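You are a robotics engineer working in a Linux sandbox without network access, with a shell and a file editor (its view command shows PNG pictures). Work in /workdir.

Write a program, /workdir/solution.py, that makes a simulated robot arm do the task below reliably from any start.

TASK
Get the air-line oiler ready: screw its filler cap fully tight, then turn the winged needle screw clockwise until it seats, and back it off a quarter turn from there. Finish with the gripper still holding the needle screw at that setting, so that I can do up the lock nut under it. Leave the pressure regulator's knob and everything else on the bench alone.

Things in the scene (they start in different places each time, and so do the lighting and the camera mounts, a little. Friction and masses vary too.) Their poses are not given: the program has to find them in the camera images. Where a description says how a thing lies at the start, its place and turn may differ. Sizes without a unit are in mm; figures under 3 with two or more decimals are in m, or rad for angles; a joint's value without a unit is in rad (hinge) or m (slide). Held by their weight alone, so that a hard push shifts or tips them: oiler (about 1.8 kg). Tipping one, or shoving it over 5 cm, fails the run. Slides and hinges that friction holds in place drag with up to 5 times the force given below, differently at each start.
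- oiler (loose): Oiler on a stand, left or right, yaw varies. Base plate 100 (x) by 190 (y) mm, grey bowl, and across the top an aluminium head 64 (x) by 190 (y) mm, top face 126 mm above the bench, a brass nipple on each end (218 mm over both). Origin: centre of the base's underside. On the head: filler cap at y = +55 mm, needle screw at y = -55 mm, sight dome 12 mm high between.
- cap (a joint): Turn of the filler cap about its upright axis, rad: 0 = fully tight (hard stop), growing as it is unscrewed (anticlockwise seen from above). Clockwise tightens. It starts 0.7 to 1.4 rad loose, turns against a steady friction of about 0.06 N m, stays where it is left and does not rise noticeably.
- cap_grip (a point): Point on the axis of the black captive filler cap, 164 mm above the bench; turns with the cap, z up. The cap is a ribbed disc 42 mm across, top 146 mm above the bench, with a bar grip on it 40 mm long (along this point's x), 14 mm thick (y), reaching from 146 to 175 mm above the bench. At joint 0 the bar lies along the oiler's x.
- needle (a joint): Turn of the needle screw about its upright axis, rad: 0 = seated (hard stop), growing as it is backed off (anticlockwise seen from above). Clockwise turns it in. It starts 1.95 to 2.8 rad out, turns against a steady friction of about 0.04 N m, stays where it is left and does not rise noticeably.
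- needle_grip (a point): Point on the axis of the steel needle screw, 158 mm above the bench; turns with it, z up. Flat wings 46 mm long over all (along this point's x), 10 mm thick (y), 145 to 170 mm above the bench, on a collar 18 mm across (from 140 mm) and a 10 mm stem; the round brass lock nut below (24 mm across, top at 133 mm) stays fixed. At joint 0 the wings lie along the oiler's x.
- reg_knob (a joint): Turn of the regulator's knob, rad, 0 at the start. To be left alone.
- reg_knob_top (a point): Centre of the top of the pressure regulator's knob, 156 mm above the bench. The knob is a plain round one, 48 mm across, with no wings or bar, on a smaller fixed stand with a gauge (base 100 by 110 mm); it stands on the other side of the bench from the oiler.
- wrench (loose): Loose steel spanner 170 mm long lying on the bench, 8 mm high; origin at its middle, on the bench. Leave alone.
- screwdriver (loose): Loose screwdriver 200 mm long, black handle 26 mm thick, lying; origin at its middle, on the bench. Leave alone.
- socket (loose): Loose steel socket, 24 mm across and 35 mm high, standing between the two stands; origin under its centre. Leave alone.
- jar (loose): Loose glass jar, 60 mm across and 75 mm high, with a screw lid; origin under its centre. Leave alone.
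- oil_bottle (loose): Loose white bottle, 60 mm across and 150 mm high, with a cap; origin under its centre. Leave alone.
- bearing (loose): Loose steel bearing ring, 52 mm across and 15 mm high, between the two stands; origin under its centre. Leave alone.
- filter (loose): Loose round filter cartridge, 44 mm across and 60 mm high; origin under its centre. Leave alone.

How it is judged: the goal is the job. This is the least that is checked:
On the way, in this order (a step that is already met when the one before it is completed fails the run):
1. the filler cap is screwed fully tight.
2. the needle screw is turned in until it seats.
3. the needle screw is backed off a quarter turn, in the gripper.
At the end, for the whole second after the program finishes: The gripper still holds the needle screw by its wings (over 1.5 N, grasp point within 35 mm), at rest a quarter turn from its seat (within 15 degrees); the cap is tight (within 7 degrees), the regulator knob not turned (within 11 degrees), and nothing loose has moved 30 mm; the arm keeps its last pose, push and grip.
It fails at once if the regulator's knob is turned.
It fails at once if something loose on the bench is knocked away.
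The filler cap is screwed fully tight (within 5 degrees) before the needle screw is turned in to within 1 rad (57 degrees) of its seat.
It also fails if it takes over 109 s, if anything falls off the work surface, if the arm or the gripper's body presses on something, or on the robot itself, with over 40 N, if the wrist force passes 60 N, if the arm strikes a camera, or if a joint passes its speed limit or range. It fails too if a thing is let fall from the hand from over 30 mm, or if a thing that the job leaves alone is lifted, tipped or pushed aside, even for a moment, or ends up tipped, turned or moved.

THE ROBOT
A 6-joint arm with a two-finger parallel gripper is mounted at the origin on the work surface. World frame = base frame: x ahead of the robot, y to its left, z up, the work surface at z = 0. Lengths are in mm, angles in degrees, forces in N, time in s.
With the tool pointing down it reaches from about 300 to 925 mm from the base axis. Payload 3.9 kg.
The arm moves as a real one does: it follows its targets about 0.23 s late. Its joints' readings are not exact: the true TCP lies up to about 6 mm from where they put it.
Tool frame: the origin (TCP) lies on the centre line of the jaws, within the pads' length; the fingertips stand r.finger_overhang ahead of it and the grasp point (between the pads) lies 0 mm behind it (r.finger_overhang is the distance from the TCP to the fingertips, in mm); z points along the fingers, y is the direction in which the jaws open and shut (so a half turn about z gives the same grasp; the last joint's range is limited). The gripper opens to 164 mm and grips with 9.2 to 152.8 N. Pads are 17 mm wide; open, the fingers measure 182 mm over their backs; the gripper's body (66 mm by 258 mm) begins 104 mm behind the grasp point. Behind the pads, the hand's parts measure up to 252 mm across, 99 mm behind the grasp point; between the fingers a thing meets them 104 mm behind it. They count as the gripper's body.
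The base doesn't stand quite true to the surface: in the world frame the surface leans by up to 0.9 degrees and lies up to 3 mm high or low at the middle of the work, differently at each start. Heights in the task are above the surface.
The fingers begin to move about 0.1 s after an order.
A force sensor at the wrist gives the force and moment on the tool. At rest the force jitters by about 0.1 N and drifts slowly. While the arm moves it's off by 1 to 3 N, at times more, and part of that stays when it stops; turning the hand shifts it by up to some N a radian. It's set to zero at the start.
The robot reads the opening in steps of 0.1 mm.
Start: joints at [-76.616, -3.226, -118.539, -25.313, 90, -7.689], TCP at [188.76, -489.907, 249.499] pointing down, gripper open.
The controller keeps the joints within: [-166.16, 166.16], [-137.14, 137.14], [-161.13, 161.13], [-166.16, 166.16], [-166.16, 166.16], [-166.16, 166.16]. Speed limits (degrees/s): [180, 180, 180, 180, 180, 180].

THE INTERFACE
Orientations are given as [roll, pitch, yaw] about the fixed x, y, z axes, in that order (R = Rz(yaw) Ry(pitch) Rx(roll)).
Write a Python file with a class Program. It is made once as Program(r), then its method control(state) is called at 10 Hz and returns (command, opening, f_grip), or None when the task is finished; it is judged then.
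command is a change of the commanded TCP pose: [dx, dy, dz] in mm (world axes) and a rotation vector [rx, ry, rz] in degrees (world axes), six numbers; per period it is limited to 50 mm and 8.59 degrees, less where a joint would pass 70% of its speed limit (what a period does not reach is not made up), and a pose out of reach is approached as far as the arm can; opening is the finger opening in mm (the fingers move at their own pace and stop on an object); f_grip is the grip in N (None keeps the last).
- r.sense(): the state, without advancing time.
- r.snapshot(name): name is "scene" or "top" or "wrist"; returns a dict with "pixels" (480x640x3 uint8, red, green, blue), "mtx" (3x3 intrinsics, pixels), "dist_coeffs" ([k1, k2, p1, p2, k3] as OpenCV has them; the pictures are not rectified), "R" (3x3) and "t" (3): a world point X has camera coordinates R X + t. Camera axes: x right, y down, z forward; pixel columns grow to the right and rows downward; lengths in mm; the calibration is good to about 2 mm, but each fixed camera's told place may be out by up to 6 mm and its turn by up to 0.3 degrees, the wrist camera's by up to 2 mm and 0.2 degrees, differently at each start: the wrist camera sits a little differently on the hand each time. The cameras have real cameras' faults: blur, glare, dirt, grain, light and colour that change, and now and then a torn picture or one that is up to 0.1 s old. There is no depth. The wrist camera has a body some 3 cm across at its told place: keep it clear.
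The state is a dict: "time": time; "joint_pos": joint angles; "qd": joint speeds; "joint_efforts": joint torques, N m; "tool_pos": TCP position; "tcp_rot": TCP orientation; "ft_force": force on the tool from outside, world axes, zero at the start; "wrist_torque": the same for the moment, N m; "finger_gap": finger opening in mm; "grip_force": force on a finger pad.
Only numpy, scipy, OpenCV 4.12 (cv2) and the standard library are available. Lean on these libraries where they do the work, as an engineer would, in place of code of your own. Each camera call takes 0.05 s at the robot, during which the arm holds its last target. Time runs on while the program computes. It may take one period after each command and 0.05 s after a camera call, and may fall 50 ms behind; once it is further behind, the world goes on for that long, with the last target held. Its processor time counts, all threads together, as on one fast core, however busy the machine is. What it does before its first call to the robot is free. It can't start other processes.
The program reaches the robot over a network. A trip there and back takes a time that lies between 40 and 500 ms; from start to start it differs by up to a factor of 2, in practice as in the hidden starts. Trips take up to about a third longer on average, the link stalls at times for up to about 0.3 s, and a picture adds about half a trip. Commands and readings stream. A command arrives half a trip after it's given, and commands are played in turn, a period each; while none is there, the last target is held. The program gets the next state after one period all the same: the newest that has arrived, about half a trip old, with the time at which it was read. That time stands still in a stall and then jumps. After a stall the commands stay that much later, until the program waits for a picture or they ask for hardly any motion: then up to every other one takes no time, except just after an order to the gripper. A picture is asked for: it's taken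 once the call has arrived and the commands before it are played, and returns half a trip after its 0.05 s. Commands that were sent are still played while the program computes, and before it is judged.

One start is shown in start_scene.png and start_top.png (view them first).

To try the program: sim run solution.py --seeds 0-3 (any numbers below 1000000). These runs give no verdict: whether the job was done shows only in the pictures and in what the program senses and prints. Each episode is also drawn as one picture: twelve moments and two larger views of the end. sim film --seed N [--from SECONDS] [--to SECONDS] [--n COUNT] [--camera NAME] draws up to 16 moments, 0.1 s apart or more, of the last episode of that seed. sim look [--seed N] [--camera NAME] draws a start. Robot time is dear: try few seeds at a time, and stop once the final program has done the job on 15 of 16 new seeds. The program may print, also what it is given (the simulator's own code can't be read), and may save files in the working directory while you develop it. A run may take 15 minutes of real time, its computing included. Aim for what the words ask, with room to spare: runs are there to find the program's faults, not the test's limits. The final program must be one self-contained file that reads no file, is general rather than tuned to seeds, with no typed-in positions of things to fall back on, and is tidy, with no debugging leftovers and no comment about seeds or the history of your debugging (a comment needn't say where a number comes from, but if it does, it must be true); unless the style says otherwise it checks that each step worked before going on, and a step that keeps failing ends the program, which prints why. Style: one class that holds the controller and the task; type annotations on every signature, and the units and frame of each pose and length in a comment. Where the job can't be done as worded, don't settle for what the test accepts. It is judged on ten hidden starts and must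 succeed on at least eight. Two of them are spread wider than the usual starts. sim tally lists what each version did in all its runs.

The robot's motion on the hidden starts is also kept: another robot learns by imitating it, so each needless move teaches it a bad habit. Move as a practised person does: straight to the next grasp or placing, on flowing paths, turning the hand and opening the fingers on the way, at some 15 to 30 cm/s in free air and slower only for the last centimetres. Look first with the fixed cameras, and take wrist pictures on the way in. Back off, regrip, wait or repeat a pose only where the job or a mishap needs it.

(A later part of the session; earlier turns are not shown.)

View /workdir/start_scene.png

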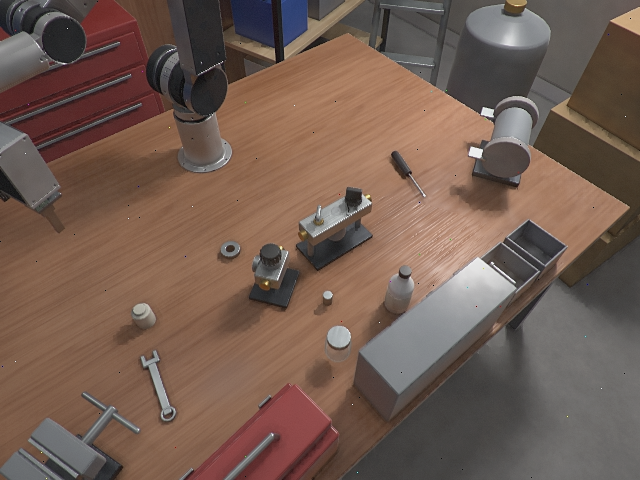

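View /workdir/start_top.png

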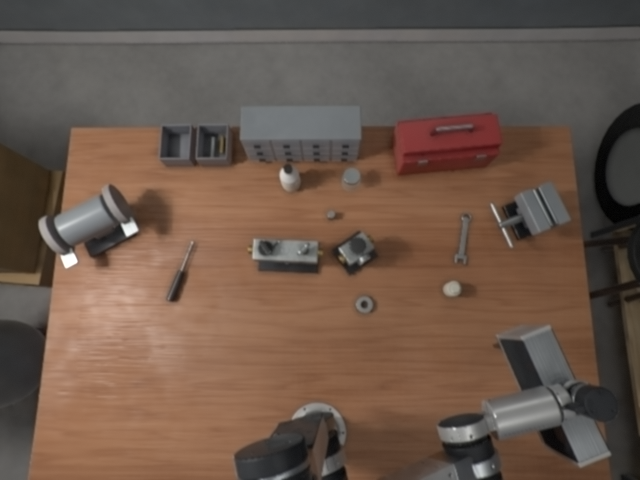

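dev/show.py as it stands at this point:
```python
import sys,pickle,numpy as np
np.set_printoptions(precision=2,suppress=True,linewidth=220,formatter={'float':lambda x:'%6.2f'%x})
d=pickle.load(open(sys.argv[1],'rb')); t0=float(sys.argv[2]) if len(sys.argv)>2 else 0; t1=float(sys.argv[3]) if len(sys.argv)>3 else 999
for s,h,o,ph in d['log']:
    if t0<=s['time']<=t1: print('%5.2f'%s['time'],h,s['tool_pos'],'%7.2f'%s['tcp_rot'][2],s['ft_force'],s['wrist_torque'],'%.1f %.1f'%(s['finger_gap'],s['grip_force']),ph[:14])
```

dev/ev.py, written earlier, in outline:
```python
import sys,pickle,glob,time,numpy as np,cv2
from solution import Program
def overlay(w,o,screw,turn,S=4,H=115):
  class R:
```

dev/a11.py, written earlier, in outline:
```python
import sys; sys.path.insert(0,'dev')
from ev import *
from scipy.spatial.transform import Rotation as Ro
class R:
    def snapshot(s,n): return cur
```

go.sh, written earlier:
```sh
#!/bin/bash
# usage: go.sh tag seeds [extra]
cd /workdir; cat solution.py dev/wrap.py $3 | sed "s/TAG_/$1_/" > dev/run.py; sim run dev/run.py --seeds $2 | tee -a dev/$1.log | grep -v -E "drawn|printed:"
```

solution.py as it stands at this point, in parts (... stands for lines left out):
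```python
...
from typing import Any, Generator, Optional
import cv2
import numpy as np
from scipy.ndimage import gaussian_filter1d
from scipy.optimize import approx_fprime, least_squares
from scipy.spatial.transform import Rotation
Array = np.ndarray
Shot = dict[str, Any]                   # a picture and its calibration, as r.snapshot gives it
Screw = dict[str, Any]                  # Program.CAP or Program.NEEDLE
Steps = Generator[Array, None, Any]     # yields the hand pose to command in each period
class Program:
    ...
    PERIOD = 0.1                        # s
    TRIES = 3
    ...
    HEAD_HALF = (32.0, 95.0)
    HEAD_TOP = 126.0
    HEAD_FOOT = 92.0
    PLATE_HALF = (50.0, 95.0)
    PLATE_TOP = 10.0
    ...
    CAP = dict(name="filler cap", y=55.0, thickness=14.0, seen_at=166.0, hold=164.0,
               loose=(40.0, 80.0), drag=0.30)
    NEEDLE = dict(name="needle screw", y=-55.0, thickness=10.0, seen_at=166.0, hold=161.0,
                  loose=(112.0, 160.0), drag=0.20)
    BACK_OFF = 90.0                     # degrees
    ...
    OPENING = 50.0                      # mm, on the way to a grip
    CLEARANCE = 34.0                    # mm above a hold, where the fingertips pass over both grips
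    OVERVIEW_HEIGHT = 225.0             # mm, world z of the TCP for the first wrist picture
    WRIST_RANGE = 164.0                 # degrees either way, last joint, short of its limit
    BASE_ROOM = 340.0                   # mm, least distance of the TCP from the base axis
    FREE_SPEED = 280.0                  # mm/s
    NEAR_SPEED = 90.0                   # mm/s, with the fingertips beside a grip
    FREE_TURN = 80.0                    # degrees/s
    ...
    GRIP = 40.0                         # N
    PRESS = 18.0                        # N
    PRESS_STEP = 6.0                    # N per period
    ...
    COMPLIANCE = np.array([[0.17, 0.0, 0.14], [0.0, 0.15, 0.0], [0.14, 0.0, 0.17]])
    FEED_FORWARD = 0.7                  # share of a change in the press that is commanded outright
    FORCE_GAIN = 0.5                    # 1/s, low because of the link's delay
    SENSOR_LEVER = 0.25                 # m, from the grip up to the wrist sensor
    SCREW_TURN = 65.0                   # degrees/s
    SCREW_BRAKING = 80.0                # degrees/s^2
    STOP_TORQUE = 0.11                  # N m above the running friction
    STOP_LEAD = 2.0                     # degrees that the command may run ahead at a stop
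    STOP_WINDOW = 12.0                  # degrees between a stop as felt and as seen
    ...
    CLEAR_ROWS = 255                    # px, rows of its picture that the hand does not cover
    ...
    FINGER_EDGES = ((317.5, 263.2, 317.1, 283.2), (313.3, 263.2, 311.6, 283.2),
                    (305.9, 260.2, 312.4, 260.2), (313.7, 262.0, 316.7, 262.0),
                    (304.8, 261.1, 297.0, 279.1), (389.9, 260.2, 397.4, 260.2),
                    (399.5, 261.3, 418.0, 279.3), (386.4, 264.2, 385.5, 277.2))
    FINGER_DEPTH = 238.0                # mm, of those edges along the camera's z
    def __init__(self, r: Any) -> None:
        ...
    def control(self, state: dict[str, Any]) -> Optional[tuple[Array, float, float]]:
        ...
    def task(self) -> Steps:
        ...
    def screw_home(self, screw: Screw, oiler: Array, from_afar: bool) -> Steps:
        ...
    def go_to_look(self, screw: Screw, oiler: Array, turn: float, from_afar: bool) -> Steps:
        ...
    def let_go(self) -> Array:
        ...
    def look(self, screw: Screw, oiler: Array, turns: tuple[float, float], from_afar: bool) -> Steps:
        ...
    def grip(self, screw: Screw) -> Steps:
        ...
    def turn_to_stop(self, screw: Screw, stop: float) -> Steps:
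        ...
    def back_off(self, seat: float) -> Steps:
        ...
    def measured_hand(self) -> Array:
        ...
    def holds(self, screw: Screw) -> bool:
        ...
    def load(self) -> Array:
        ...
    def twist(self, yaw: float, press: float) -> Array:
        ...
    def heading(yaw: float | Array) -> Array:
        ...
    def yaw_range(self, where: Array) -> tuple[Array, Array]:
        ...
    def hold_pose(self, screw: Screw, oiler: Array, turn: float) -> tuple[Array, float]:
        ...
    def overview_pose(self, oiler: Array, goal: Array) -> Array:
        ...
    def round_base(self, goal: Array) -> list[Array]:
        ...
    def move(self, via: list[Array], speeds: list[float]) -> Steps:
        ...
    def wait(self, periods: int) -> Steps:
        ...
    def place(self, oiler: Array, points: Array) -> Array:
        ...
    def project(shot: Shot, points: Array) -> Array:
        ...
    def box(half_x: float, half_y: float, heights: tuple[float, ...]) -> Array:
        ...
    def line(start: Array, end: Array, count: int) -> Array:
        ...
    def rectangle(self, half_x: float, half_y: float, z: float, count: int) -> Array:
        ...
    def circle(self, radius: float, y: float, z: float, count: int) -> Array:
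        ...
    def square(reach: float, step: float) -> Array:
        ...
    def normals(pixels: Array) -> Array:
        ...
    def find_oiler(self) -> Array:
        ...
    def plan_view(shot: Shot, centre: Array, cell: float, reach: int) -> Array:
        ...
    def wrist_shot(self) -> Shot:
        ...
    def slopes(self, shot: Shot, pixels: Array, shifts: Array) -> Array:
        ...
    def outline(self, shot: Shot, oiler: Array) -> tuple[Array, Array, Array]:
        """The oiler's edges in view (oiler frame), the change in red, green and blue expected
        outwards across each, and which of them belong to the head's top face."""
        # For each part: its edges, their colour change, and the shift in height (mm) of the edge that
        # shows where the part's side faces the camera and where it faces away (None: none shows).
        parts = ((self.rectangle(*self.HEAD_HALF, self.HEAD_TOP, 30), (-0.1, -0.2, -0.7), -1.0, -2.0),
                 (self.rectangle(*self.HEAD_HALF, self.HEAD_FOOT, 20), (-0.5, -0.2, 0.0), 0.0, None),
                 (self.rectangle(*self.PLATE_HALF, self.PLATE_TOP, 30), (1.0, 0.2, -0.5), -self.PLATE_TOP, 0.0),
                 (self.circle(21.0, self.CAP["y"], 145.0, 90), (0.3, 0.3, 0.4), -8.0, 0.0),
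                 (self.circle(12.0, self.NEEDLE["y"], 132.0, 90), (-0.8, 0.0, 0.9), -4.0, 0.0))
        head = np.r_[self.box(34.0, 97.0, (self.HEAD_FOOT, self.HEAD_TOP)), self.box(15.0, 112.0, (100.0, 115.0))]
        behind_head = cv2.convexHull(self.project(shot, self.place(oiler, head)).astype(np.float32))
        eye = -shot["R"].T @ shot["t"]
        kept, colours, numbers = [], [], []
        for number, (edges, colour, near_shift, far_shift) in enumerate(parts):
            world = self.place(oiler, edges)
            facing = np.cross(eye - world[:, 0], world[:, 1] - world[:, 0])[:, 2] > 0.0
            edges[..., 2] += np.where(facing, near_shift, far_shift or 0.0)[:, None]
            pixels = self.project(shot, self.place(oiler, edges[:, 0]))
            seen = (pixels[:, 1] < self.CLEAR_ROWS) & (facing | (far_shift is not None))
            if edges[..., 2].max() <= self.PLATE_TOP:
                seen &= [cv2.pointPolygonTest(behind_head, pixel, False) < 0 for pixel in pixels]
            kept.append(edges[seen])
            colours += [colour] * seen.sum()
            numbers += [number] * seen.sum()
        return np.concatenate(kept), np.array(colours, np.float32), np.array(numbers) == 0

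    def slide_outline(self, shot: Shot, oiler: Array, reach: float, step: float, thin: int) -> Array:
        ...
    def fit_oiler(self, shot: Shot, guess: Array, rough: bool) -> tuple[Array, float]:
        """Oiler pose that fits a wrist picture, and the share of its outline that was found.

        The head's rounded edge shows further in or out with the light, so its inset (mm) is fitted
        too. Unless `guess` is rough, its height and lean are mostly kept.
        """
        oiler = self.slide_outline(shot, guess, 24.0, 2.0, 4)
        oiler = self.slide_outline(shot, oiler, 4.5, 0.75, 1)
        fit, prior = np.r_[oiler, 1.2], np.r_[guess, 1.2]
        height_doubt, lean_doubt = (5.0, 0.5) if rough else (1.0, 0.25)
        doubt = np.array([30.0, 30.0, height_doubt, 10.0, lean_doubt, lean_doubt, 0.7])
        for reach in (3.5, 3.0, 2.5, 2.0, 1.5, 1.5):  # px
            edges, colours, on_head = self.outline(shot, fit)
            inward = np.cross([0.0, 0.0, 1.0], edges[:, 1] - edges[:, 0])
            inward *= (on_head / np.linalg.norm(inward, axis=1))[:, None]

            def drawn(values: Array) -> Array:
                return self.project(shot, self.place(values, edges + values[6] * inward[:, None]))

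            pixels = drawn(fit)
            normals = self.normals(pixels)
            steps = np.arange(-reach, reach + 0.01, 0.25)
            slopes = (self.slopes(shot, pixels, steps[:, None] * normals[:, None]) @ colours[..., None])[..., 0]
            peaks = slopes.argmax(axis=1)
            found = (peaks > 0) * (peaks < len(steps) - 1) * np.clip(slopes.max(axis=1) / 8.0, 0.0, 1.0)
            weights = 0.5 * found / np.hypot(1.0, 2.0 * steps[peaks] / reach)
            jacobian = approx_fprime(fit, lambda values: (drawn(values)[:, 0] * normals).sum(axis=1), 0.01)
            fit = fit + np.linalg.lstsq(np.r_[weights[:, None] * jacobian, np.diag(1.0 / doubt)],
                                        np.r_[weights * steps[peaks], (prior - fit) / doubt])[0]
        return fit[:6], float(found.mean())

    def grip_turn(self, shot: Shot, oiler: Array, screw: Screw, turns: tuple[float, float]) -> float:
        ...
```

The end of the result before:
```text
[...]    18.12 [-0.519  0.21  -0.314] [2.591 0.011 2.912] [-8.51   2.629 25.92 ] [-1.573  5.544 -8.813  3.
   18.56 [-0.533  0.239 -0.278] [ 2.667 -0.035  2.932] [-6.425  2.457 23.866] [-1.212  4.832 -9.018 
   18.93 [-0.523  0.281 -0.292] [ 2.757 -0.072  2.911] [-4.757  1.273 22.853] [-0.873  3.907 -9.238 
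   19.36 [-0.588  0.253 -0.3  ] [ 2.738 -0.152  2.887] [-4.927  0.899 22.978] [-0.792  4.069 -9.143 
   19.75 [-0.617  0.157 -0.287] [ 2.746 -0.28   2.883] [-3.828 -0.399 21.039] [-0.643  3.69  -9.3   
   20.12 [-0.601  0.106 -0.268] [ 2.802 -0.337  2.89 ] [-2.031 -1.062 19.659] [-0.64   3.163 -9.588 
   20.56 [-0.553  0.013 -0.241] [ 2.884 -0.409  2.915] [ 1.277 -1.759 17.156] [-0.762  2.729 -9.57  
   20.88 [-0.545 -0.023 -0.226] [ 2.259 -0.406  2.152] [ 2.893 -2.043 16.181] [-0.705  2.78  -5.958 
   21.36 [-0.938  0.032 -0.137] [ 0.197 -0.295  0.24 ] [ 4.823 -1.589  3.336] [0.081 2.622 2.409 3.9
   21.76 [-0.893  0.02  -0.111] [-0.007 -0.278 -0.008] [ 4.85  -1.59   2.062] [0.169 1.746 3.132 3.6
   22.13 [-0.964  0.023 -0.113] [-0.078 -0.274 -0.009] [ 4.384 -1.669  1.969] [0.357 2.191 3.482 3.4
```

```bash
cd /workdir; python3 dev/show.py dev/data/d_191634.pkl 7.2 11.5 | cut -c1-150; echo; python3 dev/show.py dev/data/d_191634.pkl 19.1 21.2 | cut -c1-150; echo; python3 dev/show.py dev/data/d_189646.pkl 7.6 11.8 | cut -c1-150
```

```text
 7.28 [545.59 -219.50 160.85  36.38] [547.61 -220.32 163.94]   36.36 [ -0.22  -1.22  -0.12] [ -0.04  -0.00   0.05] 36.2 0.0 task/screw_hom
 7.36 [545.59 -219.50 160.85  36.38] [547.58 -220.28 163.68]   36.38 [ -0.22  -0.95  -0.08] [ -0.03   0.01   0.05] 25.3 0.0 task/screw_hom
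 7.52 [545.49 -219.46 160.73  34.78] [547.68 -220.34 163.61]   36.42 [ -0.20  -0.95   3.13] [  0.07   0.13   0.20] 13.8 39.8 task/screw_hom
 7.59 [545.40 -219.42 160.60  31.58] [547.68 -220.33 163.63]   36.42 [ -0.63  -0.93   3.53] [  0.12   0.21   0.19] 13.8 39.8 task/screw_hom
 7.69 [545.32 -219.39 160.51  26.78] [547.69 -220.33 163.54]   36.42 [ -2.71   0.39   9.68] [  0.51   0.77   0.20] 13.8 39.8 task/screw_hom
 7.82 [545.28 -219.36 160.48  20.38] [547.78 -220.41 163.47]   36.42 [ -5.12   1.87  18.56] [  0.93   1.48   0.16] 13.8 39.8 task/screw_hom
 7.94 [545.26 -219.34 160.47  13.88] [547.89 -220.45 163.46]   36.42 [ -5.98   2.52  23.27] [  1.12   1.79   0.15] 13.8 39.9 task/screw_hom
 8.04 [545.24 -219.32 160.47   7.38] [547.87 -220.40 163.41]   36.42 [ -5.88   2.55  24.08] [  1.12   1.77   0.15] 13.8 39.9 task/screw_hom
 8.10 [545.23 -219.30 160.47   0.88] [547.86 -220.42 163.42]   36.26 [ -5.74   2.42  24.20] [  1.06   1.71   0.24] 13.8 40.0 task/screw_hom
 8.20 [545.22 -219.30 160.48  -5.62] [547.91 -220.50 163.45]   35.17 [ -3.67   0.59  21.95] [  0.54   1.11   0.32] 13.8 40.0 task/screw_hom
 8.30 [545.22 -219.29 160.50 -12.12] [547.91 -220.50 163.40]   32.82 [ -3.35   0.76  23.28] [  0.51   1.15   0.31] 13.8 40.0 task/screw_hom
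 8.43 [545.22 -219.30 160.51 -18.62] [547.97 -220.52 163.44]   27.85 [ -2.80  -0.52  22.45] [  0.29   1.11   0.33] 13.8 40.0 task/screw_hom
 8.54 [545.22 -219.31 160.53 -25.01] [547.96 -220.54 163.43]   21.55 [ -2.26  -0.70  22.61] [  0.04   0.93   0.32] 13.8 40.0 task/screw_hom
 8.64 [545.23 -219.32 160.55 -30.54] [547.97 -220.61 163.43]   15.50 [ -1.36  -1.51  21.71] [ -0.17   0.68   0.30] 13.8 40.0 task/screw_hom
 8.74 [545.23 -219.34 160.57 -35.20] [547.96 -220.64 163.47]    9.19 [  0.25  -3.02  20.73] [ -0.35   0.46   0.33] 13.8 40.0 task/screw_hom
 8.82 [545.25 -219.36 160.60 -38.98] [547.95 -220.67 163.45]    3.85 [ -0.03  -2.91  20.35] [ -0.50   0.28   0.33] 13.8 40.0 task/screw_hom
 8.93 [545.26 -219.39 160.62 -41.84] [547.95 -220.74 163.46]   -2.62 [  0.81  -3.79  19.58] [ -0.68   0.10   0.32] 13.8 40.0 task/screw_hom
 9.03 [545.27 -219.42 160.64 -43.75] [547.92 -220.80 163.49]   -9.64 [  0.54  -4.73  18.24] [ -0.83  -0.04   0.32] 13.8 40.0 task/screw_hom
 9.14 [545.28 -219.45 160.67 -44.12] [547.89 -220.86 163.47]  -16.63 [  1.08  -5.16  18.80] [ -0.96  -0.13   0.31] 13.8 40.0 task/screw_hom
 9.23 [545.30 -219.48 160.69 -44.12] [547.87 -220.91 163.46]  -22.27 [  0.86  -5.61  17.91] [ -1.05  -0.16   0.31] 13.8 40.0 task/screw_hom
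 9.28 [545.31 -219.52 160.71 -44.12] [547.85 -220.92 163.45]  -25.15 [  0.61  -5.80  18.01] [ -1.07  -0.14   0.31] 13.8 40.0 task/screw_hom
 9.38 [545.31 -219.55 160.72 -44.12] [547.82 -221.00 163.47]  -30.41 [  0.96  -5.40  17.50] [ -1.12  -0.10   0.31] 13.8 40.0 task/screw_hom
 9.48 [545.32 -219.59 160.74 -44.12] [547.80 -221.00 163.46]  -34.87 [  0.24  -6.07  17.86] [ -1.13  -0.03   0.29] 13.8 40.0 task/screw_hom
 9.53 [545.32 -219.62 160.76 -44.12] [547.82 -221.03 163.47]  -36.79 [  0.55  -6.37  17.48] [ -1.13   0.02   0.30] 13.8 40.0 task/screw_hom
 9.62 [545.33 -219.66 160.78 -44.12] [547.81 -221.06 163.49]  -39.71 [  0.63  -5.75  18.44] [ -1.10   0.09   0.27] 13.8 40.0 task/screw_hom
 9.83 [545.33 -219.69 160.79 -45.05] [547.76 -221.10 163.46]  -43.05 [ -0.13  -5.68  18.63] [ -1.08   0.20   0.28] 13.8 39.9 task/screw_hom
 9.93 [545.33 -219.73 160.81 -45.58] [547.76 -221.10 163.47]  -43.58 [ -0.02  -5.67  18.28] [ -1.09   0.23   0.27] 13.8 39.9 task/screw_hom
 9.97 [545.34 -219.77 160.82 -45.70] [547.75 -221.10 163.46]  -43.70 [  0.02  -5.70  18.31] [ -1.09   0.20   0.26] 13.8 39.9 task/screw_hom
10.07 [545.34 -219.80 160.84 -45.85] [547.75 -221.09 163.46]  -43.85 [  0.07  -5.99  18.18] [ -1.12   0.20   0.30] 13.8 40.0 task/screw_hom
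10.21 [545.34 -219.84 160.85 -45.92] [547.75 -221.09 163.47]  -43.92 [  0.26  -5.82  17.96] [ -1.12   0.17   0.34] 13.8 40.0 task/screw_hom
10.34 [545.35 -219.86 160.87 -46.21] [547.75 -221.10 163.46]  -44.21 [  0.81  -3.66  18.44] [ -0.54   0.00   0.37] 13.8 40.1 task/screw_hom
10.43 [545.35 -219.87 160.88 -46.61] [547.76 -221.03 163.42]  -44.61 [  0.86  -3.11  18.39] [ -0.46  -0.01   0.39] 13.8 40.1 task/screw_hom
10.49 [545.36 -219.89 160.90 -46.90] [547.78 -221.01 163.42]  -44.90 [  0.87  -2.83  18.41] [ -0.39  -0.04   0.37] 13.8 40.1 task/screw_hom
10.64 [545.37 -219.90 160.91 -47.33] [547.87 -220.98 163.51]  -45.33 [  1.05  -2.82  18.32] [ -0.38  -0.07   0.37] 13.8 40.1 task/screw_hom
10.72 [545.39 -219.91 160.93 -47.49] [547.84 -220.96 163.46]  -45.49 [  1.26  -3.00  18.50] [ -0.37  -0.09   0.38] 13.8 40.1 task/screw_hom
10.82 [545.40 -219.93 160.95 -47.65] [547.84 -220.93 163.47]  -45.65 [  1.16  -2.88  18.59] [ -0.35  -0.09   0.39] 13.8 40.1 task/screw_hom
10.93 [545.41 -219.94 160.96 -47.86] [547.84 -220.93 163.46]  -45.86 [  0.89  -2.98  18.73] [ -0.34  -0.10   0.39] 13.8 40.1 task/screw_hom
11.05 [545.43 -219.96 160.98 -48.23] [547.82 -220.94 163.44]  -46.23 [  1.31  -2.89  18.84] [ -0.33  -0.11   0.37] 13.8 40.1 task/screw_hom
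11.15 [545.44 -219.97 161.00 -48.52] [547.85 -220.94 163.45]  -46.52 [  1.54  -2.98  18.54] [ -0.36  -0.16   0.39] 13.8 40.1 task/screw_hom
11.20 [545.46 -219.98 161.02 -48.69] [547.86 -220.95 163.47]  -46.69 [  1.43  -2.97  18.88] [ -0.34  -0.15   0.38] 13.8 40.1 task/screw_hom
11.30 [545.47 -220.00 161.05 -48.97] [547.88 -220.90 163.50]  -46.97 [  1.27  -2.77  19.13] [ -0.34  -0.15   0.39] 13.8 40.1 task/screw_hom
11.43 [545.49 -220.02 161.07 -49.25] [547.84 -220.88 163.45]  -47.25 [  1.35  -2.89  19.41] [ -0.33  -0.15   0.39] 13.8 40.1 task/screw_hom

19.17 [545.28 -218.45 160.77 -54.13] [547.19 -219.47 163.52]  -52.52 [ -2.32  -2.27   1.86] [ -0.18   0.41  -0.05] 13.8 40.0 task/screw_hom
19.27 [545.17 -218.41 160.63 -54.52] [547.19 -219.47 163.53]  -52.52 [ -2.28  -1.67   2.03] [ -0.20   0.40  -0.04] 13.8 40.0 task/screw_hom
19.38 [545.06 -218.38 160.51 -54.52] [547.23 -219.44 163.51]  -52.52 [ -3.47  -1.14   6.35] [ -0.10   0.79  -0.05] 13.8 40.0 task/screw_hom
19.48 [544.98 -218.36 160.43 -54.52] [547.25 -219.49 163.41]  -52.52 [ -6.50   0.30  14.61] [  0.35   1.70  -0.06] 13.8 40.0 task/screw_hom
19.51 [544.91 -218.34 160.37 -54.52] [547.30 -219.48 163.42]  -52.52 [ -7.92   0.90  17.63] [  0.54   2.08  -0.06] 13.8 40.0 task/screw_hom
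19.58 [544.86 -218.33 160.34 -54.52] [547.37 -219.52 163.38]  -52.52 [ -8.13   1.35  21.78] [  0.65   2.17  -0.10] 13.8 40.0 task/screw_hom
19.77 [544.84 -218.33 160.33 -54.98] [547.47 -219.56 163.37]  -52.98 [ -4.40  -0.02  21.51] [  0.22   1.29   0.19] 13.8 40.0 task/screw_hom
19.85 [544.83 -218.34 160.32 -55.45] [547.56 -219.58 163.36]  -53.45 [ -0.12  -2.47  16.67] [ -0.44   0.03   0.36] 13.8 40.1 task/screw_hom
19.95 [544.83 -218.35 160.32 -55.95] [547.67 -219.60 163.44]  -53.95 [  0.80  -3.25  16.41] [ -0.54  -0.24   0.37] 13.8 40.1 task/screw_hom
20.07 [544.83 -218.36 160.33 -56.23] [547.68 -219.55 163.41]  -54.23 [  0.60  -3.01  17.49] [ -0.51  -0.21   0.38] 13.8 40.1 task/screw_hom
20.15 [544.84 -218.38 160.34 -56.32] [547.71 -219.57 163.43]  -54.32 [  0.57  -2.86  18.29] [ -0.48  -0.20   0.38] 13.8 40.1 task/screw_hom
20.25 [544.85 -218.40 160.36 -56.37] [547.74 -219.58 163.43]  -54.37 [  0.42  -2.72  19.18] [ -0.46  -0.13   0.39] 13.8 40.1 task/screw_hom
20.34 [544.85 -218.40 160.68 -56.22] [547.71 -219.59 163.38]  -54.47 [  0.81  -2.95  19.11] [ -0.50  -0.21   0.41] 13.8 40.1 task/screw_hom
20.47 [544.85 -218.40 162.42 -55.46] [547.74 -219.60 163.40]  -54.82 [  1.26  -3.02  18.86] [ -0.56  -0.36   0.39] 13.8 40.1 task/screw_hom
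20.56 [544.76 -218.48 167.38 -53.15] [547.75 -219.58 163.39]  -55.19 [  1.48  -3.21  19.09] [ -0.57  -0.38   0.39] 13.8 40.1 task/screw_hom
20.66 [544.26 -219.00 175.91 -48.69] [547.77 -219.57 163.41]  -55.58 [  1.33  -3.38  18.90] [ -0.56  -0.38   0.39] 13.8 40.1 task/screw_hom
20.77 [542.69 -220.60 185.14 -42.45] [547.76 -219.57 163.42]  -55.90 [  1.45  -3.30  18.80] [ -0.56  -0.37   0.40] 13.8 40.1 task/screw_hom
20.85 [539.54 -223.83 191.72 -35.18] [547.74 -219.57 163.39]  -56.05 [  1.45  -3.24  19.03] [ -0.56  -0.37   0.40] 13.8 40.1 task/screw_hom
20.95 [535.01 -228.47 195.07 -27.43] [546.10 -218.36 161.46]  -56.19 [ -0.04  -0.03  -0.67] [  0.08   0.05  -0.02] 18.8 0.0 task/screw_hom
21.07 [529.75 -233.85 196.57 -19.49] [544.92 -217.66 160.38]  -56.00 [  0.48  -0.39   0.24] [ -0.03  -0.04  -0.02] 34.8 0.0 task/screw_hom
21.15 [524.27 -239.46 197.49 -11.50] [544.02 -217.19 160.85]  -55.24 [  0.47  -0.80  -0.48] [  0.01  -0.00  -0.03] 46.1 0.0 task/screw_hom

 7.69 [470.70 307.67 165.36  69.11] [471.31 308.19 166.79]   69.10 [ -0.78  -1.18  -0.13] [ -0.00   0.04   0.02] 46.8 0.0 task/screw_hom
 7.79 [470.14 307.30 164.54  69.11] [471.32 308.10 166.47]   69.10 [ -0.71  -1.16  -0.23] [  0.00   0.03   0.02] 33.8 0.0 task/screw_hom
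 7.90 [469.54 306.91 163.67  69.11] [471.30 308.08 166.31]   69.10 [ -0.74  -1.16  -0.09] [  0.00   0.04   0.02] 18.0 0.0 task/screw_hom
 8.00 [469.44 306.85 163.53  67.51] [471.39 308.04 166.32]   69.12 [ -0.61  -0.84   0.40] [  0.15   0.05   0.08] 13.8 40.0 task/screw_hom
 8.11 [469.34 306.79 163.40  64.31] [471.39 308.05 166.29]   69.12 [ -1.34  -1.26   3.48] [  0.03   0.32   0.09] 13.8 40.0 task/screw_hom
 8.18 [469.26 306.75 163.30  59.51] [471.40 308.06 166.24]   69.12 [ -3.49  -2.24   9.28] [ -0.27   0.93   0.06] 13.8 40.0 task/screw_hom
 8.30 [469.20 306.73 163.26  53.11] [471.48 308.08 166.17]   69.12 [ -8.50  -4.78  20.94] [ -0.96   2.35   0.07] 13.8 40.0 task/screw_hom
 8.40 [469.17 306.72 163.24  46.61] [471.59 308.13 166.14]   68.93 [ -7.35  -4.36  23.36] [ -0.81   2.00   0.15] 13.8 40.0 task/screw_hom
 8.50 [469.14 306.72 163.25  40.11] [471.60 308.12 166.10]   67.73 [ -7.84  -4.09  25.33] [ -0.81   2.20   0.16] 13.8 40.1 task/screw_hom
 8.61 [469.11 306.72 163.25  33.61] [471.57 308.11 166.07]   65.00 [ -8.36  -4.94  25.89] [ -0.82   2.29   0.17] 13.8 40.1 task/screw_hom
 8.70 [469.09 306.73 163.26  27.11] [471.54 308.15 166.08]   61.35 [ -8.66  -4.70  27.55] [ -0.78   2.37   0.18] 13.8 40.1 task/screw_hom
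 8.79 [469.07 306.74 163.28  20.61] [471.51 308.21 166.11]   56.63 [ -7.96  -3.91  27.59] [ -0.75   2.42   0.17] 13.8 40.1 task/screw_hom
 8.91 [469.05 306.75 163.30  14.11] [471.47 308.21 166.10]   49.74 [ -8.95  -4.25  28.00] [ -0.65   2.46   0.18] 13.8 40.1 task/screw_hom
 9.00 [469.03 306.77 163.32   7.91] [471.41 308.29 166.12]   44.02 [ -9.20  -4.10  28.68] [ -0.58   2.52   0.17] 13.8 40.1 task/screw_hom
 9.07 [469.01 306.79 163.34   2.57] [471.36 308.37 166.13]   39.77 [ -9.73  -3.74  28.16] [ -0.53   2.54   0.19] 13.8 40.1 task/screw_hom
 9.14 [468.98 306.81 163.37  -1.89] [471.33 308.38 166.09]   34.94 [ -8.50  -2.86  28.27] [ -0.44   2.54   0.17] 13.8 40.1 task/screw_hom
 9.31 [468.96 306.83 163.38  -5.47] [471.21 308.52 166.09]   24.15 [ -8.75  -2.55  26.69] [ -0.20   2.47   0.17] 13.8 40.1 task/screw_hom
 9.38 [468.93 306.86 163.40  -8.13] [471.19 308.56 166.09]   19.31 [ -8.46  -1.79  26.95] [ -0.08   2.39   0.16] 13.8 40.1 task/screw_hom
 9.45 [468.91 306.89 163.42  -9.81] [471.20 308.59 166.13]   15.10 [ -8.06  -1.06  26.86] [  0.02   2.33   0.17] 13.8 40.1 task/screw_hom
 9.59 [468.89 306.93 163.45  -9.89] [471.15 308.72 166.16]    6.90 [ -6.19  -0.42  25.88] [  0.30   2.04   0.16] 13.8 40.1 task/screw_hom
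 9.71 [468.87 306.96 163.47  -9.89] [471.13 308.77 166.15]    1.19 [ -6.38   0.32  23.75] [  0.51   1.80   0.17] 13.8 40.1 task/screw_hom
 9.81 [468.85 307.00 163.49  -9.89] [471.12 308.82 166.13]   -2.80 [ -5.33   0.89  23.47] [  0.68   1.59   0.17] 13.8 40.0 task/screw_hom
 9.88 [468.84 307.04 163.51  -9.89] [471.11 308.88 166.15]   -5.21 [ -5.08   1.22  22.92] [  0.78   1.46   0.16] 13.8 40.0 task/screw_hom
10.01 [468.82 307.09 163.53  -9.94] [471.09 308.89 166.15]   -7.94 [ -4.58   2.07  21.82] [  0.91   1.26   0.15] 13.8 40.0 task/screw_hom
10.11 [468.82 307.09 163.85  -9.80] [471.09 308.88 166.12]   -8.97 [ -3.52   2.10  22.05] [  0.92   1.08   0.32] 13.8 40.1 task/screw_hom
10.20 [468.82 307.09 165.59  -9.03] [471.16 308.86 166.16]   -9.39 [  0.08   1.17  19.69] [  0.63   0.12   0.42] 13.8 40.2 task/screw_hom
10.28 [468.82 306.96 170.56  -6.72] [471.22 308.74 166.16]   -9.58 [  0.83   1.07  18.26] [  0.71  -0.13   0.42] 13.8 40.2 task/screw_hom
10.41 [468.82 306.23 179.09  -2.27] [471.26 308.68 166.15]   -9.73 [  0.94   1.02  18.24] [  0.63  -0.16   0.40] 13.8 40.2 task/screw_hom
10.47 [468.81 303.94 188.33   3.97] [471.05 308.37 165.81]   -9.80 [  1.20   1.01   1.39] [  0.13  -0.20  -0.00] 14.9 0.1 task/screw_hom
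10.60 [468.80 299.34 194.93  11.24] [470.82 306.21 165.09]   -9.77 [ -1.72  -7.70  14.65] [ -1.65   0.25  -0.03] 31.1 7.4 task/screw_hom
10.68 [468.78 292.72 198.31  18.99] [470.06 305.80 165.36]   -9.22 [ -0.47  -6.17   8.02] [ -1.31  -0.01  -0.04] 43.3 3.9 task/screw_hom
10.79 [468.76 285.05 199.86  26.93] [468.00 306.03 167.11]   -7.34 [ -2.51  -1.12  -0.91] [  0.03   0.08  -0.00] 49.3 0.0 task/screw_hom
10.89 [468.73 277.05 200.82  34.92] [467.94 305.64 173.13]   -3.98 [ -0.49  -0.58  -0.59] [  0.06   0.04  -0.01] 49.9 0.0 task/screw_hom
11.00 [468.71 269.00 201.70  42.92] [467.81 304.33 181.21]    1.42 [ -0.48   3.32  -3.62] [  0.88  -0.16  -0.04] 50.0 1.5 task/screw_hom
11.09 [468.69 260.95 202.58  50.92] [467.61 301.36 187.25]    7.17 [ -0.64   1.93  -3.32] [  0.89  -0.09  -0.05] 50.0 1.7 task/screw_hom
11.21 [468.67 252.91 203.46  58.92] [467.88 295.27 193.18]   15.45 [ -2.01   1.00  -0.95] [  0.12   0.04   0.00] 50.0 0.1 task/screw_hom
11.31 [468.64 244.86 204.34  66.92] [468.96 288.77 197.25]   23.02 [ -1.26  -1.43   0.82] [  0.03   0.02   0.01] 50.0 0.0 task/screw_hom
11.41 [468.62 236.81 205.22  74.92] [468.96 281.32 199.15]   30.84 [ -0.71  -1.96  -1.43] [  0.01   0.04   0.02] 50.0 0.0 task/screw_hom
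11.47 [468.60 228.77 206.10  82.92] [468.93 276.11 199.99]   36.11 [ -1.07  -1.02  -2.14] [  0.00   0.04   0.02] 50.0 0.0 task/screw_hom
11.59 [468.57 220.72 206.98  90.92] [468.90 266.88 201.26]   45.39 [ -1.83  -0.57   0.19] [  0.01   0.04   0.01] 50.0 0.0 task/screw_hom
11.70 [468.55 212.67 207.86  98.92] [468.86 258.18 202.28]   54.04 [ -1.60  -2.02   0.52] [  0.00   0.03   0.02] 50.0 0.0 task/screw_hom
11.78 [468.53 204.69 208.73 106.86] [468.85 251.50 203.05]   60.70 [ -0.74  -2.38   0.15] [ -0.00   0.03   0.02] 50.0 0.0 task/screw_hom
```

```bash
cd /workdir; cat > dev/spin.py <<'E'
def _task(self):
    self.hand = np.r_[self.state["tool_pos"], self.state["tcp_rot"][2]]
    self.arm_offset=70.2
    oiler=self.find_oiler(); sc=self.CAP
    yield from self.go_to_look(sc,oiler,60,True)
    oiler,turn=yield from self.look(sc,oiler,sc['loose'],True)
    hold,stop=self.hold_pose(sc,oiler,turn); hold[2]+=3
    yield from self.move([hold+[0,0,34,0],hold],[200.,90.])
    yield from self.grip(sc)
    while self.hand[3]>stop-2+.01: yield self.twist(stop-2,18)
    for p in (18,8,0,30):
        T=[]
        for i in range(24):
            yield self.twist(self.hand[3]-.25,p)
            T.append(np.r_[self.state['wrist_torque'][2],self.load()-self.rest_load])
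        print(p,np.round(np.mean(T[-8:],0),2))
    for i in range(8): yield self.twist(self.hand[3],0)
    self.opening=30.; yield from self.wait(10); print('rest',self.state['wrist_torque'][2])
Program.task=_task
E
dev/go.sh s 5 dev/spin.py
cat > dev/a13.py <<'E'
import sys; sys.path.insert(0,'dev')
from ev import *
class R:
    def snapshot(s,n): return cur
P.r=R(); out=[]
d=pickle.load(open('dev/data/d_189646.pkl','rb')); W=[s for s in d['shots'] if s['name']=='wrist']
for j in (0,1):
    cur=W[j]; w=P.wrist_shot(); o,q=P.fit_oiler(w,*d['fits'][j][0]); print(o,q,w['t']-cur['t'])
    sc=(P.CAP,P.NEEDLE)[j]; out.append(overlay(w,o,dict(sc,y=sc['y']*.01),P.grip_turn(w,o,sc,sc['loose']),4,125))
cv2.imwrite('dev/v.png',np.hstack(out))
E
python3 dev/a13.py
```

View /workdir/dev/v.png

```text
seed 5: ran (22.25 s, 0.25 s of it while the program computed)
  peaks (forces smoothed over 0.04 s; joint_speed as a share of its limit): {'wrist_N': 28.52, 'joint_speed': 0.43}
    fit [ 510.76 -260.85  124.89  -42.12    0.29   -0.29] [0.78]
    turn 78.5
    18 [ 0.4   0.82 -1.63 20.04]
    8 [ 0.28  0.41 -0.92  6.35]
    0 [  0.11  -0.14   0.43 -11.08]
    30 [ 0.53 -0.03 -1.83 28.25]
    rest -0.0056543143287113625
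    /workdir/dev/data/s_191634.pkl
1 run
[463.68 253.55 128.1   -7.89   0.02  -0.01] 0.5748231410980225 [-0.78  2.11  0.  ]
[462.99 258.28 129.17  -4.22   0.08   0.03] 0.5633933544158936 [-0.71  1.76  0.  ]
```

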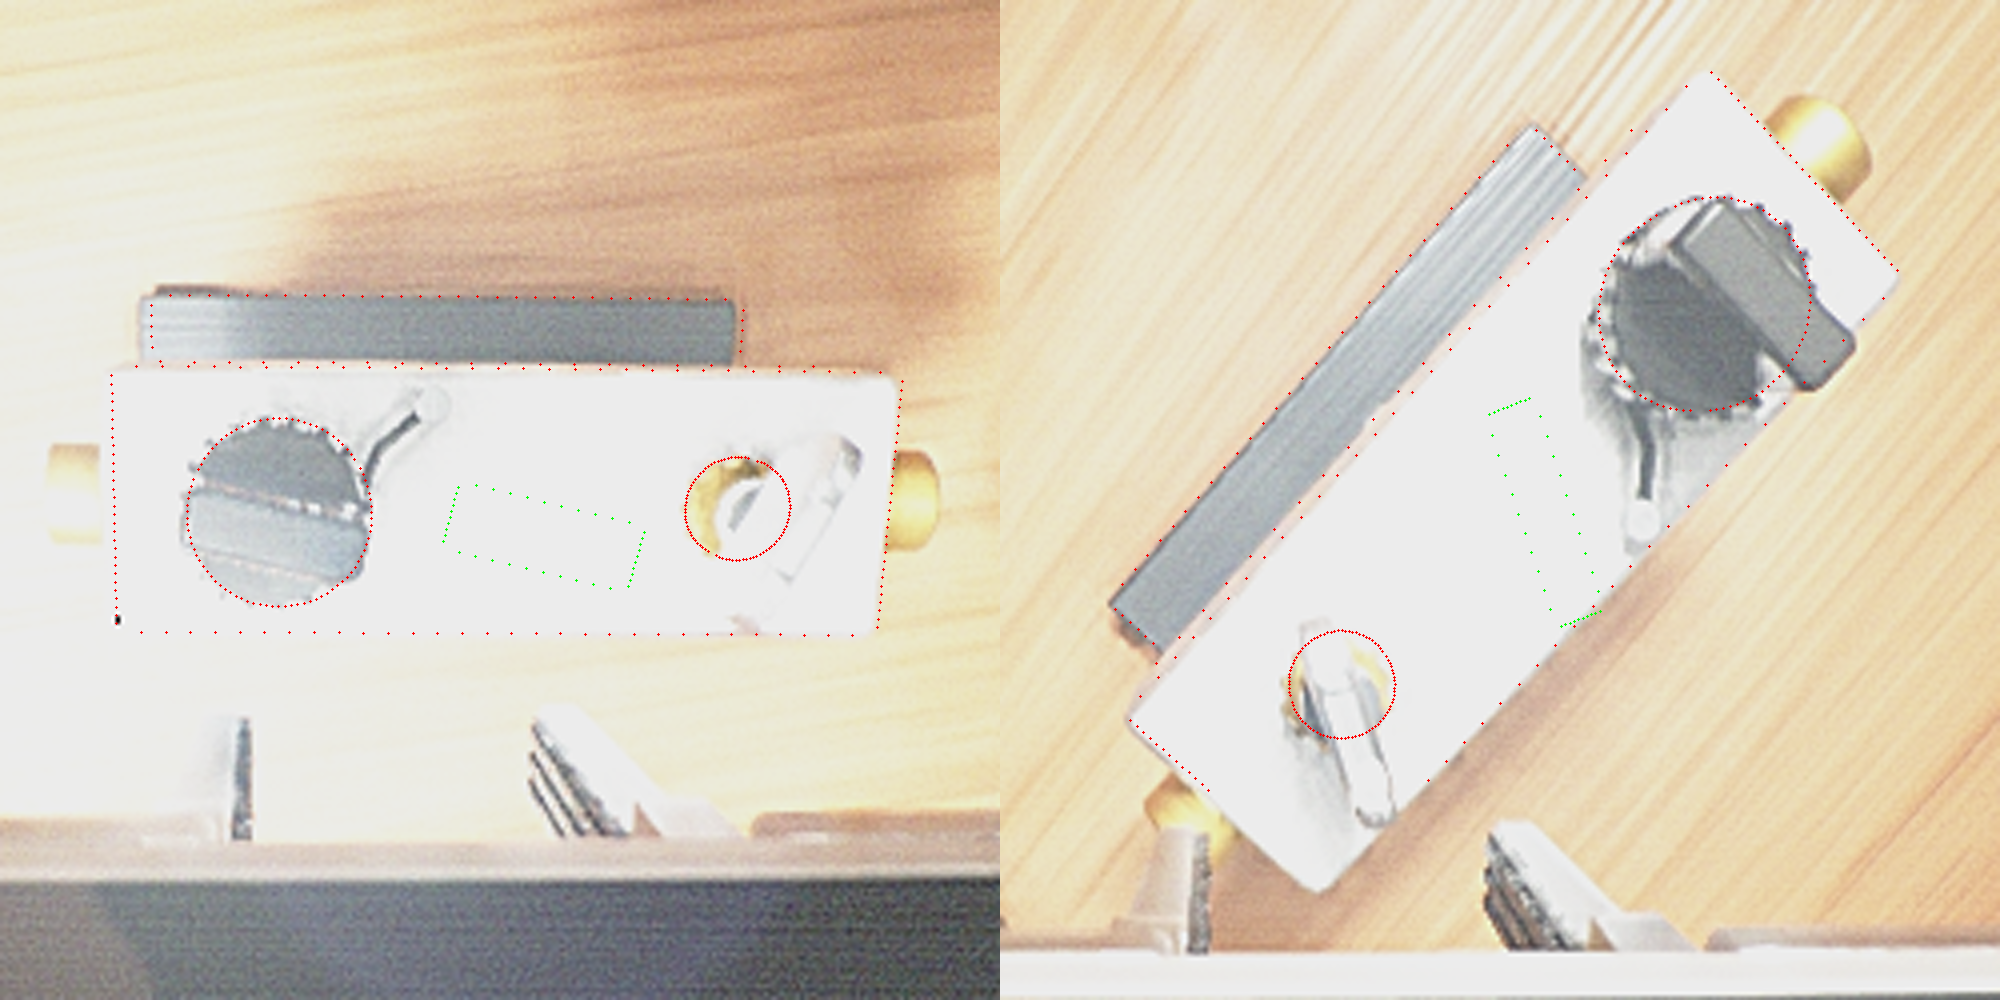

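```bash
cd /workdir; cp solution.py dev/sol_v3.py; cat > dev/a14.py <<'E'
import sys; sys.path.insert(0,'dev')
from ev import *
class R:
    def snapshot(s,n): return cur
P.r=R(); D=[]
for f in sorted(glob.glob('dev/data/[abcdefgh]_*.pkl'),key=lambda f:f[-10:]):
    d=pickle.load(open(f,'rb')); cur=[s for s in d['shots'] if s['name']=='wrist'][0]
    D.append((f[9:-4],d['fits'][0][0][0],P.wrist_shot()))
def run(n=6):
    rng=np.random.default_rng(1); sp=[]
    for name,g,w in D:
        O=[];Q=[]
        for k in range(n):
            o,q=P.fit_oiler(w,g+np.r_[rng.uniform(-4,4,2),rng.uniform(-6,8),rng.uniform(-3,3),0,0],True); O.append(np.r_[P.place(o,np.array([0,55,168.]))[:2],o[2:]]);Q.append(q)
        print(name,np.median(O,0),np.ptp(O,axis=0),np.array([min(Q),max(Q)])); sp.append(np.ptp(O,axis=0))
    print(np.mean(sp,0),np.max(sp,0))
if __name__=='__main__': run()
E
python3 dev/a14.py
python3 - <<'E'
s=open('solution.py').read()
def rep(a,b):
    global s
    assert s.count(a)==1,a
    s=s.replace(a,b)
rep("""        for reach in (3.5, 3.0, 2.5, 2.0, 1.5, 1.5):  # px""","""        for reach in (6.0, 5.0, 4.0, 3.0, 2.5, 2.0, 1.5):   # px""")
rep("(1.0, 0.2, -0.5)","(1.0, 0.3, -0.4)")
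open('solution.py','w').write(s)
E
python3 dev/a14.py;  python3 -c "
import sys; sys.path.insert(0,'dev')
from a11 import *
run(False,3)"
```

```text
d_189646 [471.19 307.92 127.91  -7.92  -0.02  -0.02] [1.55 1.   4.66 0.37 0.68 0.22] [0.55 0.61]
b_190065 [ 500.19 -223.13  127.46    7.03    0.34   -0.9 ] [0.02 0.03 0.25 0.01 0.03 0.01] [0.76 0.77]
a_190065 [ 500.41 -223.5   126.68    7.02    0.34   -0.87] [0.18 0.37 1.73 0.05 0.06 0.1 ] [0.71 0.72]
d_191486 [ 568.92 -224.31  133.51   41.3     0.07    0.27] [0.16 0.02 0.96 0.01 0.1  0.01] [0.74 0.74]
d_191634 [ 547.46 -220.29  125.04  -42.13    0.31   -0.3 ] [0.15 0.05 0.7  0.03 0.04 0.01] [0.78 0.79]
c_192156 [605.8  -66.91 131.02  38.29  -0.16   0.28] [0.06 0.04 1.21 0.01 0.03 0.02] [0.74 0.74]
c_193346 [ 635.13 -137.8   129.83  -14.36    0.41   -0.28] [0.2  0.05 0.93 0.02 0.09 0.03] [0.81 0.81]
b_193449 [433.92 278.18 131.17 -19.58   0.26   0.1 ] [0.24 0.01 0.94 0.01 0.1  0.02] [0.76 0.77]
a_193449 [433.61 278.12 130.34 -19.58   0.26   0.03] [0.34 0.03 1.06 0.04 0.08 0.04] [0.8 0.8]
c_193580 [606.71 185.43 125.31 -59.04  -0.14  -0.22] [1.7  0.24 3.65 0.1  0.11 0.29] [0.67 0.75]
c_194830 [421.25 280.42 132.19  15.49   0.25   0.07] [0.13 0.4  1.38 0.04 0.05 0.07] [0.75 0.75]
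c_195178 [506.95 295.79 128.29  31.27   0.2   -0.09] [0.47 0.68 1.45 0.18 0.1  0.13] [0.76 0.77]
c_195714 [607.52 237.29 128.66 -26.99   0.41   0.26] [0.59 0.09 1.66 0.07 0.06 0.08] [0.81 0.82]
d_196365 [671.75 137.4  127.59 -19.8    0.21  -0.12] [1.01 0.07 1.81 0.3  0.11 0.19] [0.72 0.76]
[0.49 0.22 1.6  0.09 0.12 0.09] [1.7  1.   4.66 0.37 0.68 0.29]
d_189646 [471.56 308.13 128.9   -7.98   0.36   0.01] [0.44 0.26 1.77 0.09 0.2  0.06] [0.62 0.63]
b_190065 [ 500.17 -223.16  127.37    7.02    0.34   -0.95] [0.02 0.04 0.23 0.01 0.01 0.01] [0.77 0.77]
a_190065 [ 500.29 -223.53  126.54    7.02    0.34   -0.94] [0.18 0.2  1.63 0.04 0.03 0.1 ] [0.72 0.73]
d_191486 [ 568.95 -224.32  133.7    41.29    0.1     0.32] [0.1  0.06 0.77 0.01 0.11 0.02] [0.74 0.74]
d_191634 [ 547.46 -220.35  125.01  -42.16    0.31   -0.31] [0.17 0.03 0.83 0.02 0.05 0.01] [0.78 0.79]
c_192156 [605.81 -66.95 131.25  38.28  -0.13   0.31] [0.08 0.02 1.11 0.02 0.05 0.02] [0.74 0.74]
c_193346 [ 635.09 -137.77  129.9   -14.35    0.34   -0.32] [0.24 0.05 0.93 0.03 0.09 0.05] [0.8  0.81]
b_193449 [433.94 278.2  131.06 -19.58   0.19   0.11] [0.24 0.02 0.86 0.02 0.09 0.04] [0.76 0.77]
a_193449 [433.52 278.14 130.11 -19.55   0.2    0.02] [0.29 0.02 1.   0.03 0.11 0.03] [0.79 0.81]
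c_193580 [606.56 185.38 125.19 -59.04  -0.12  -0.31] [0.63 0.32 1.73 0.07 0.13 0.09] [0.74 0.74]
c_194830 [421.32 280.5  132.41  15.47   0.26   0.09] [0.12 0.2  0.82 0.02 0.02 0.07] [0.75 0.75]
c_195178 [506.99 295.85 128.43  31.24   0.22  -0.12] [0.27 0.37 1.02 0.07 0.05 0.09] [0.76 0.77]
c_195714 [607.72 237.28 128.84 -27.05   0.41   0.3 ] [0.57 0.04 1.46 0.06 0.07 0.1 ] [0.81 0.82]
d_196365 [671.91 137.41 127.78 -19.84   0.21  -0.13] [0.56 0.04 1.61 0.12 0.15 0.1 ] [0.73 0.75]
[0.28 0.12 1.13 0.04 0.08 0.06] [0.63 0.37 1.77 0.12 0.2  0.1 ]
bias [-0.15 -0.04] rms 0.32 max 0.91 yaw 0.34/1.14 z 129.2 q 0.72/0.55 0.0 0.0
```

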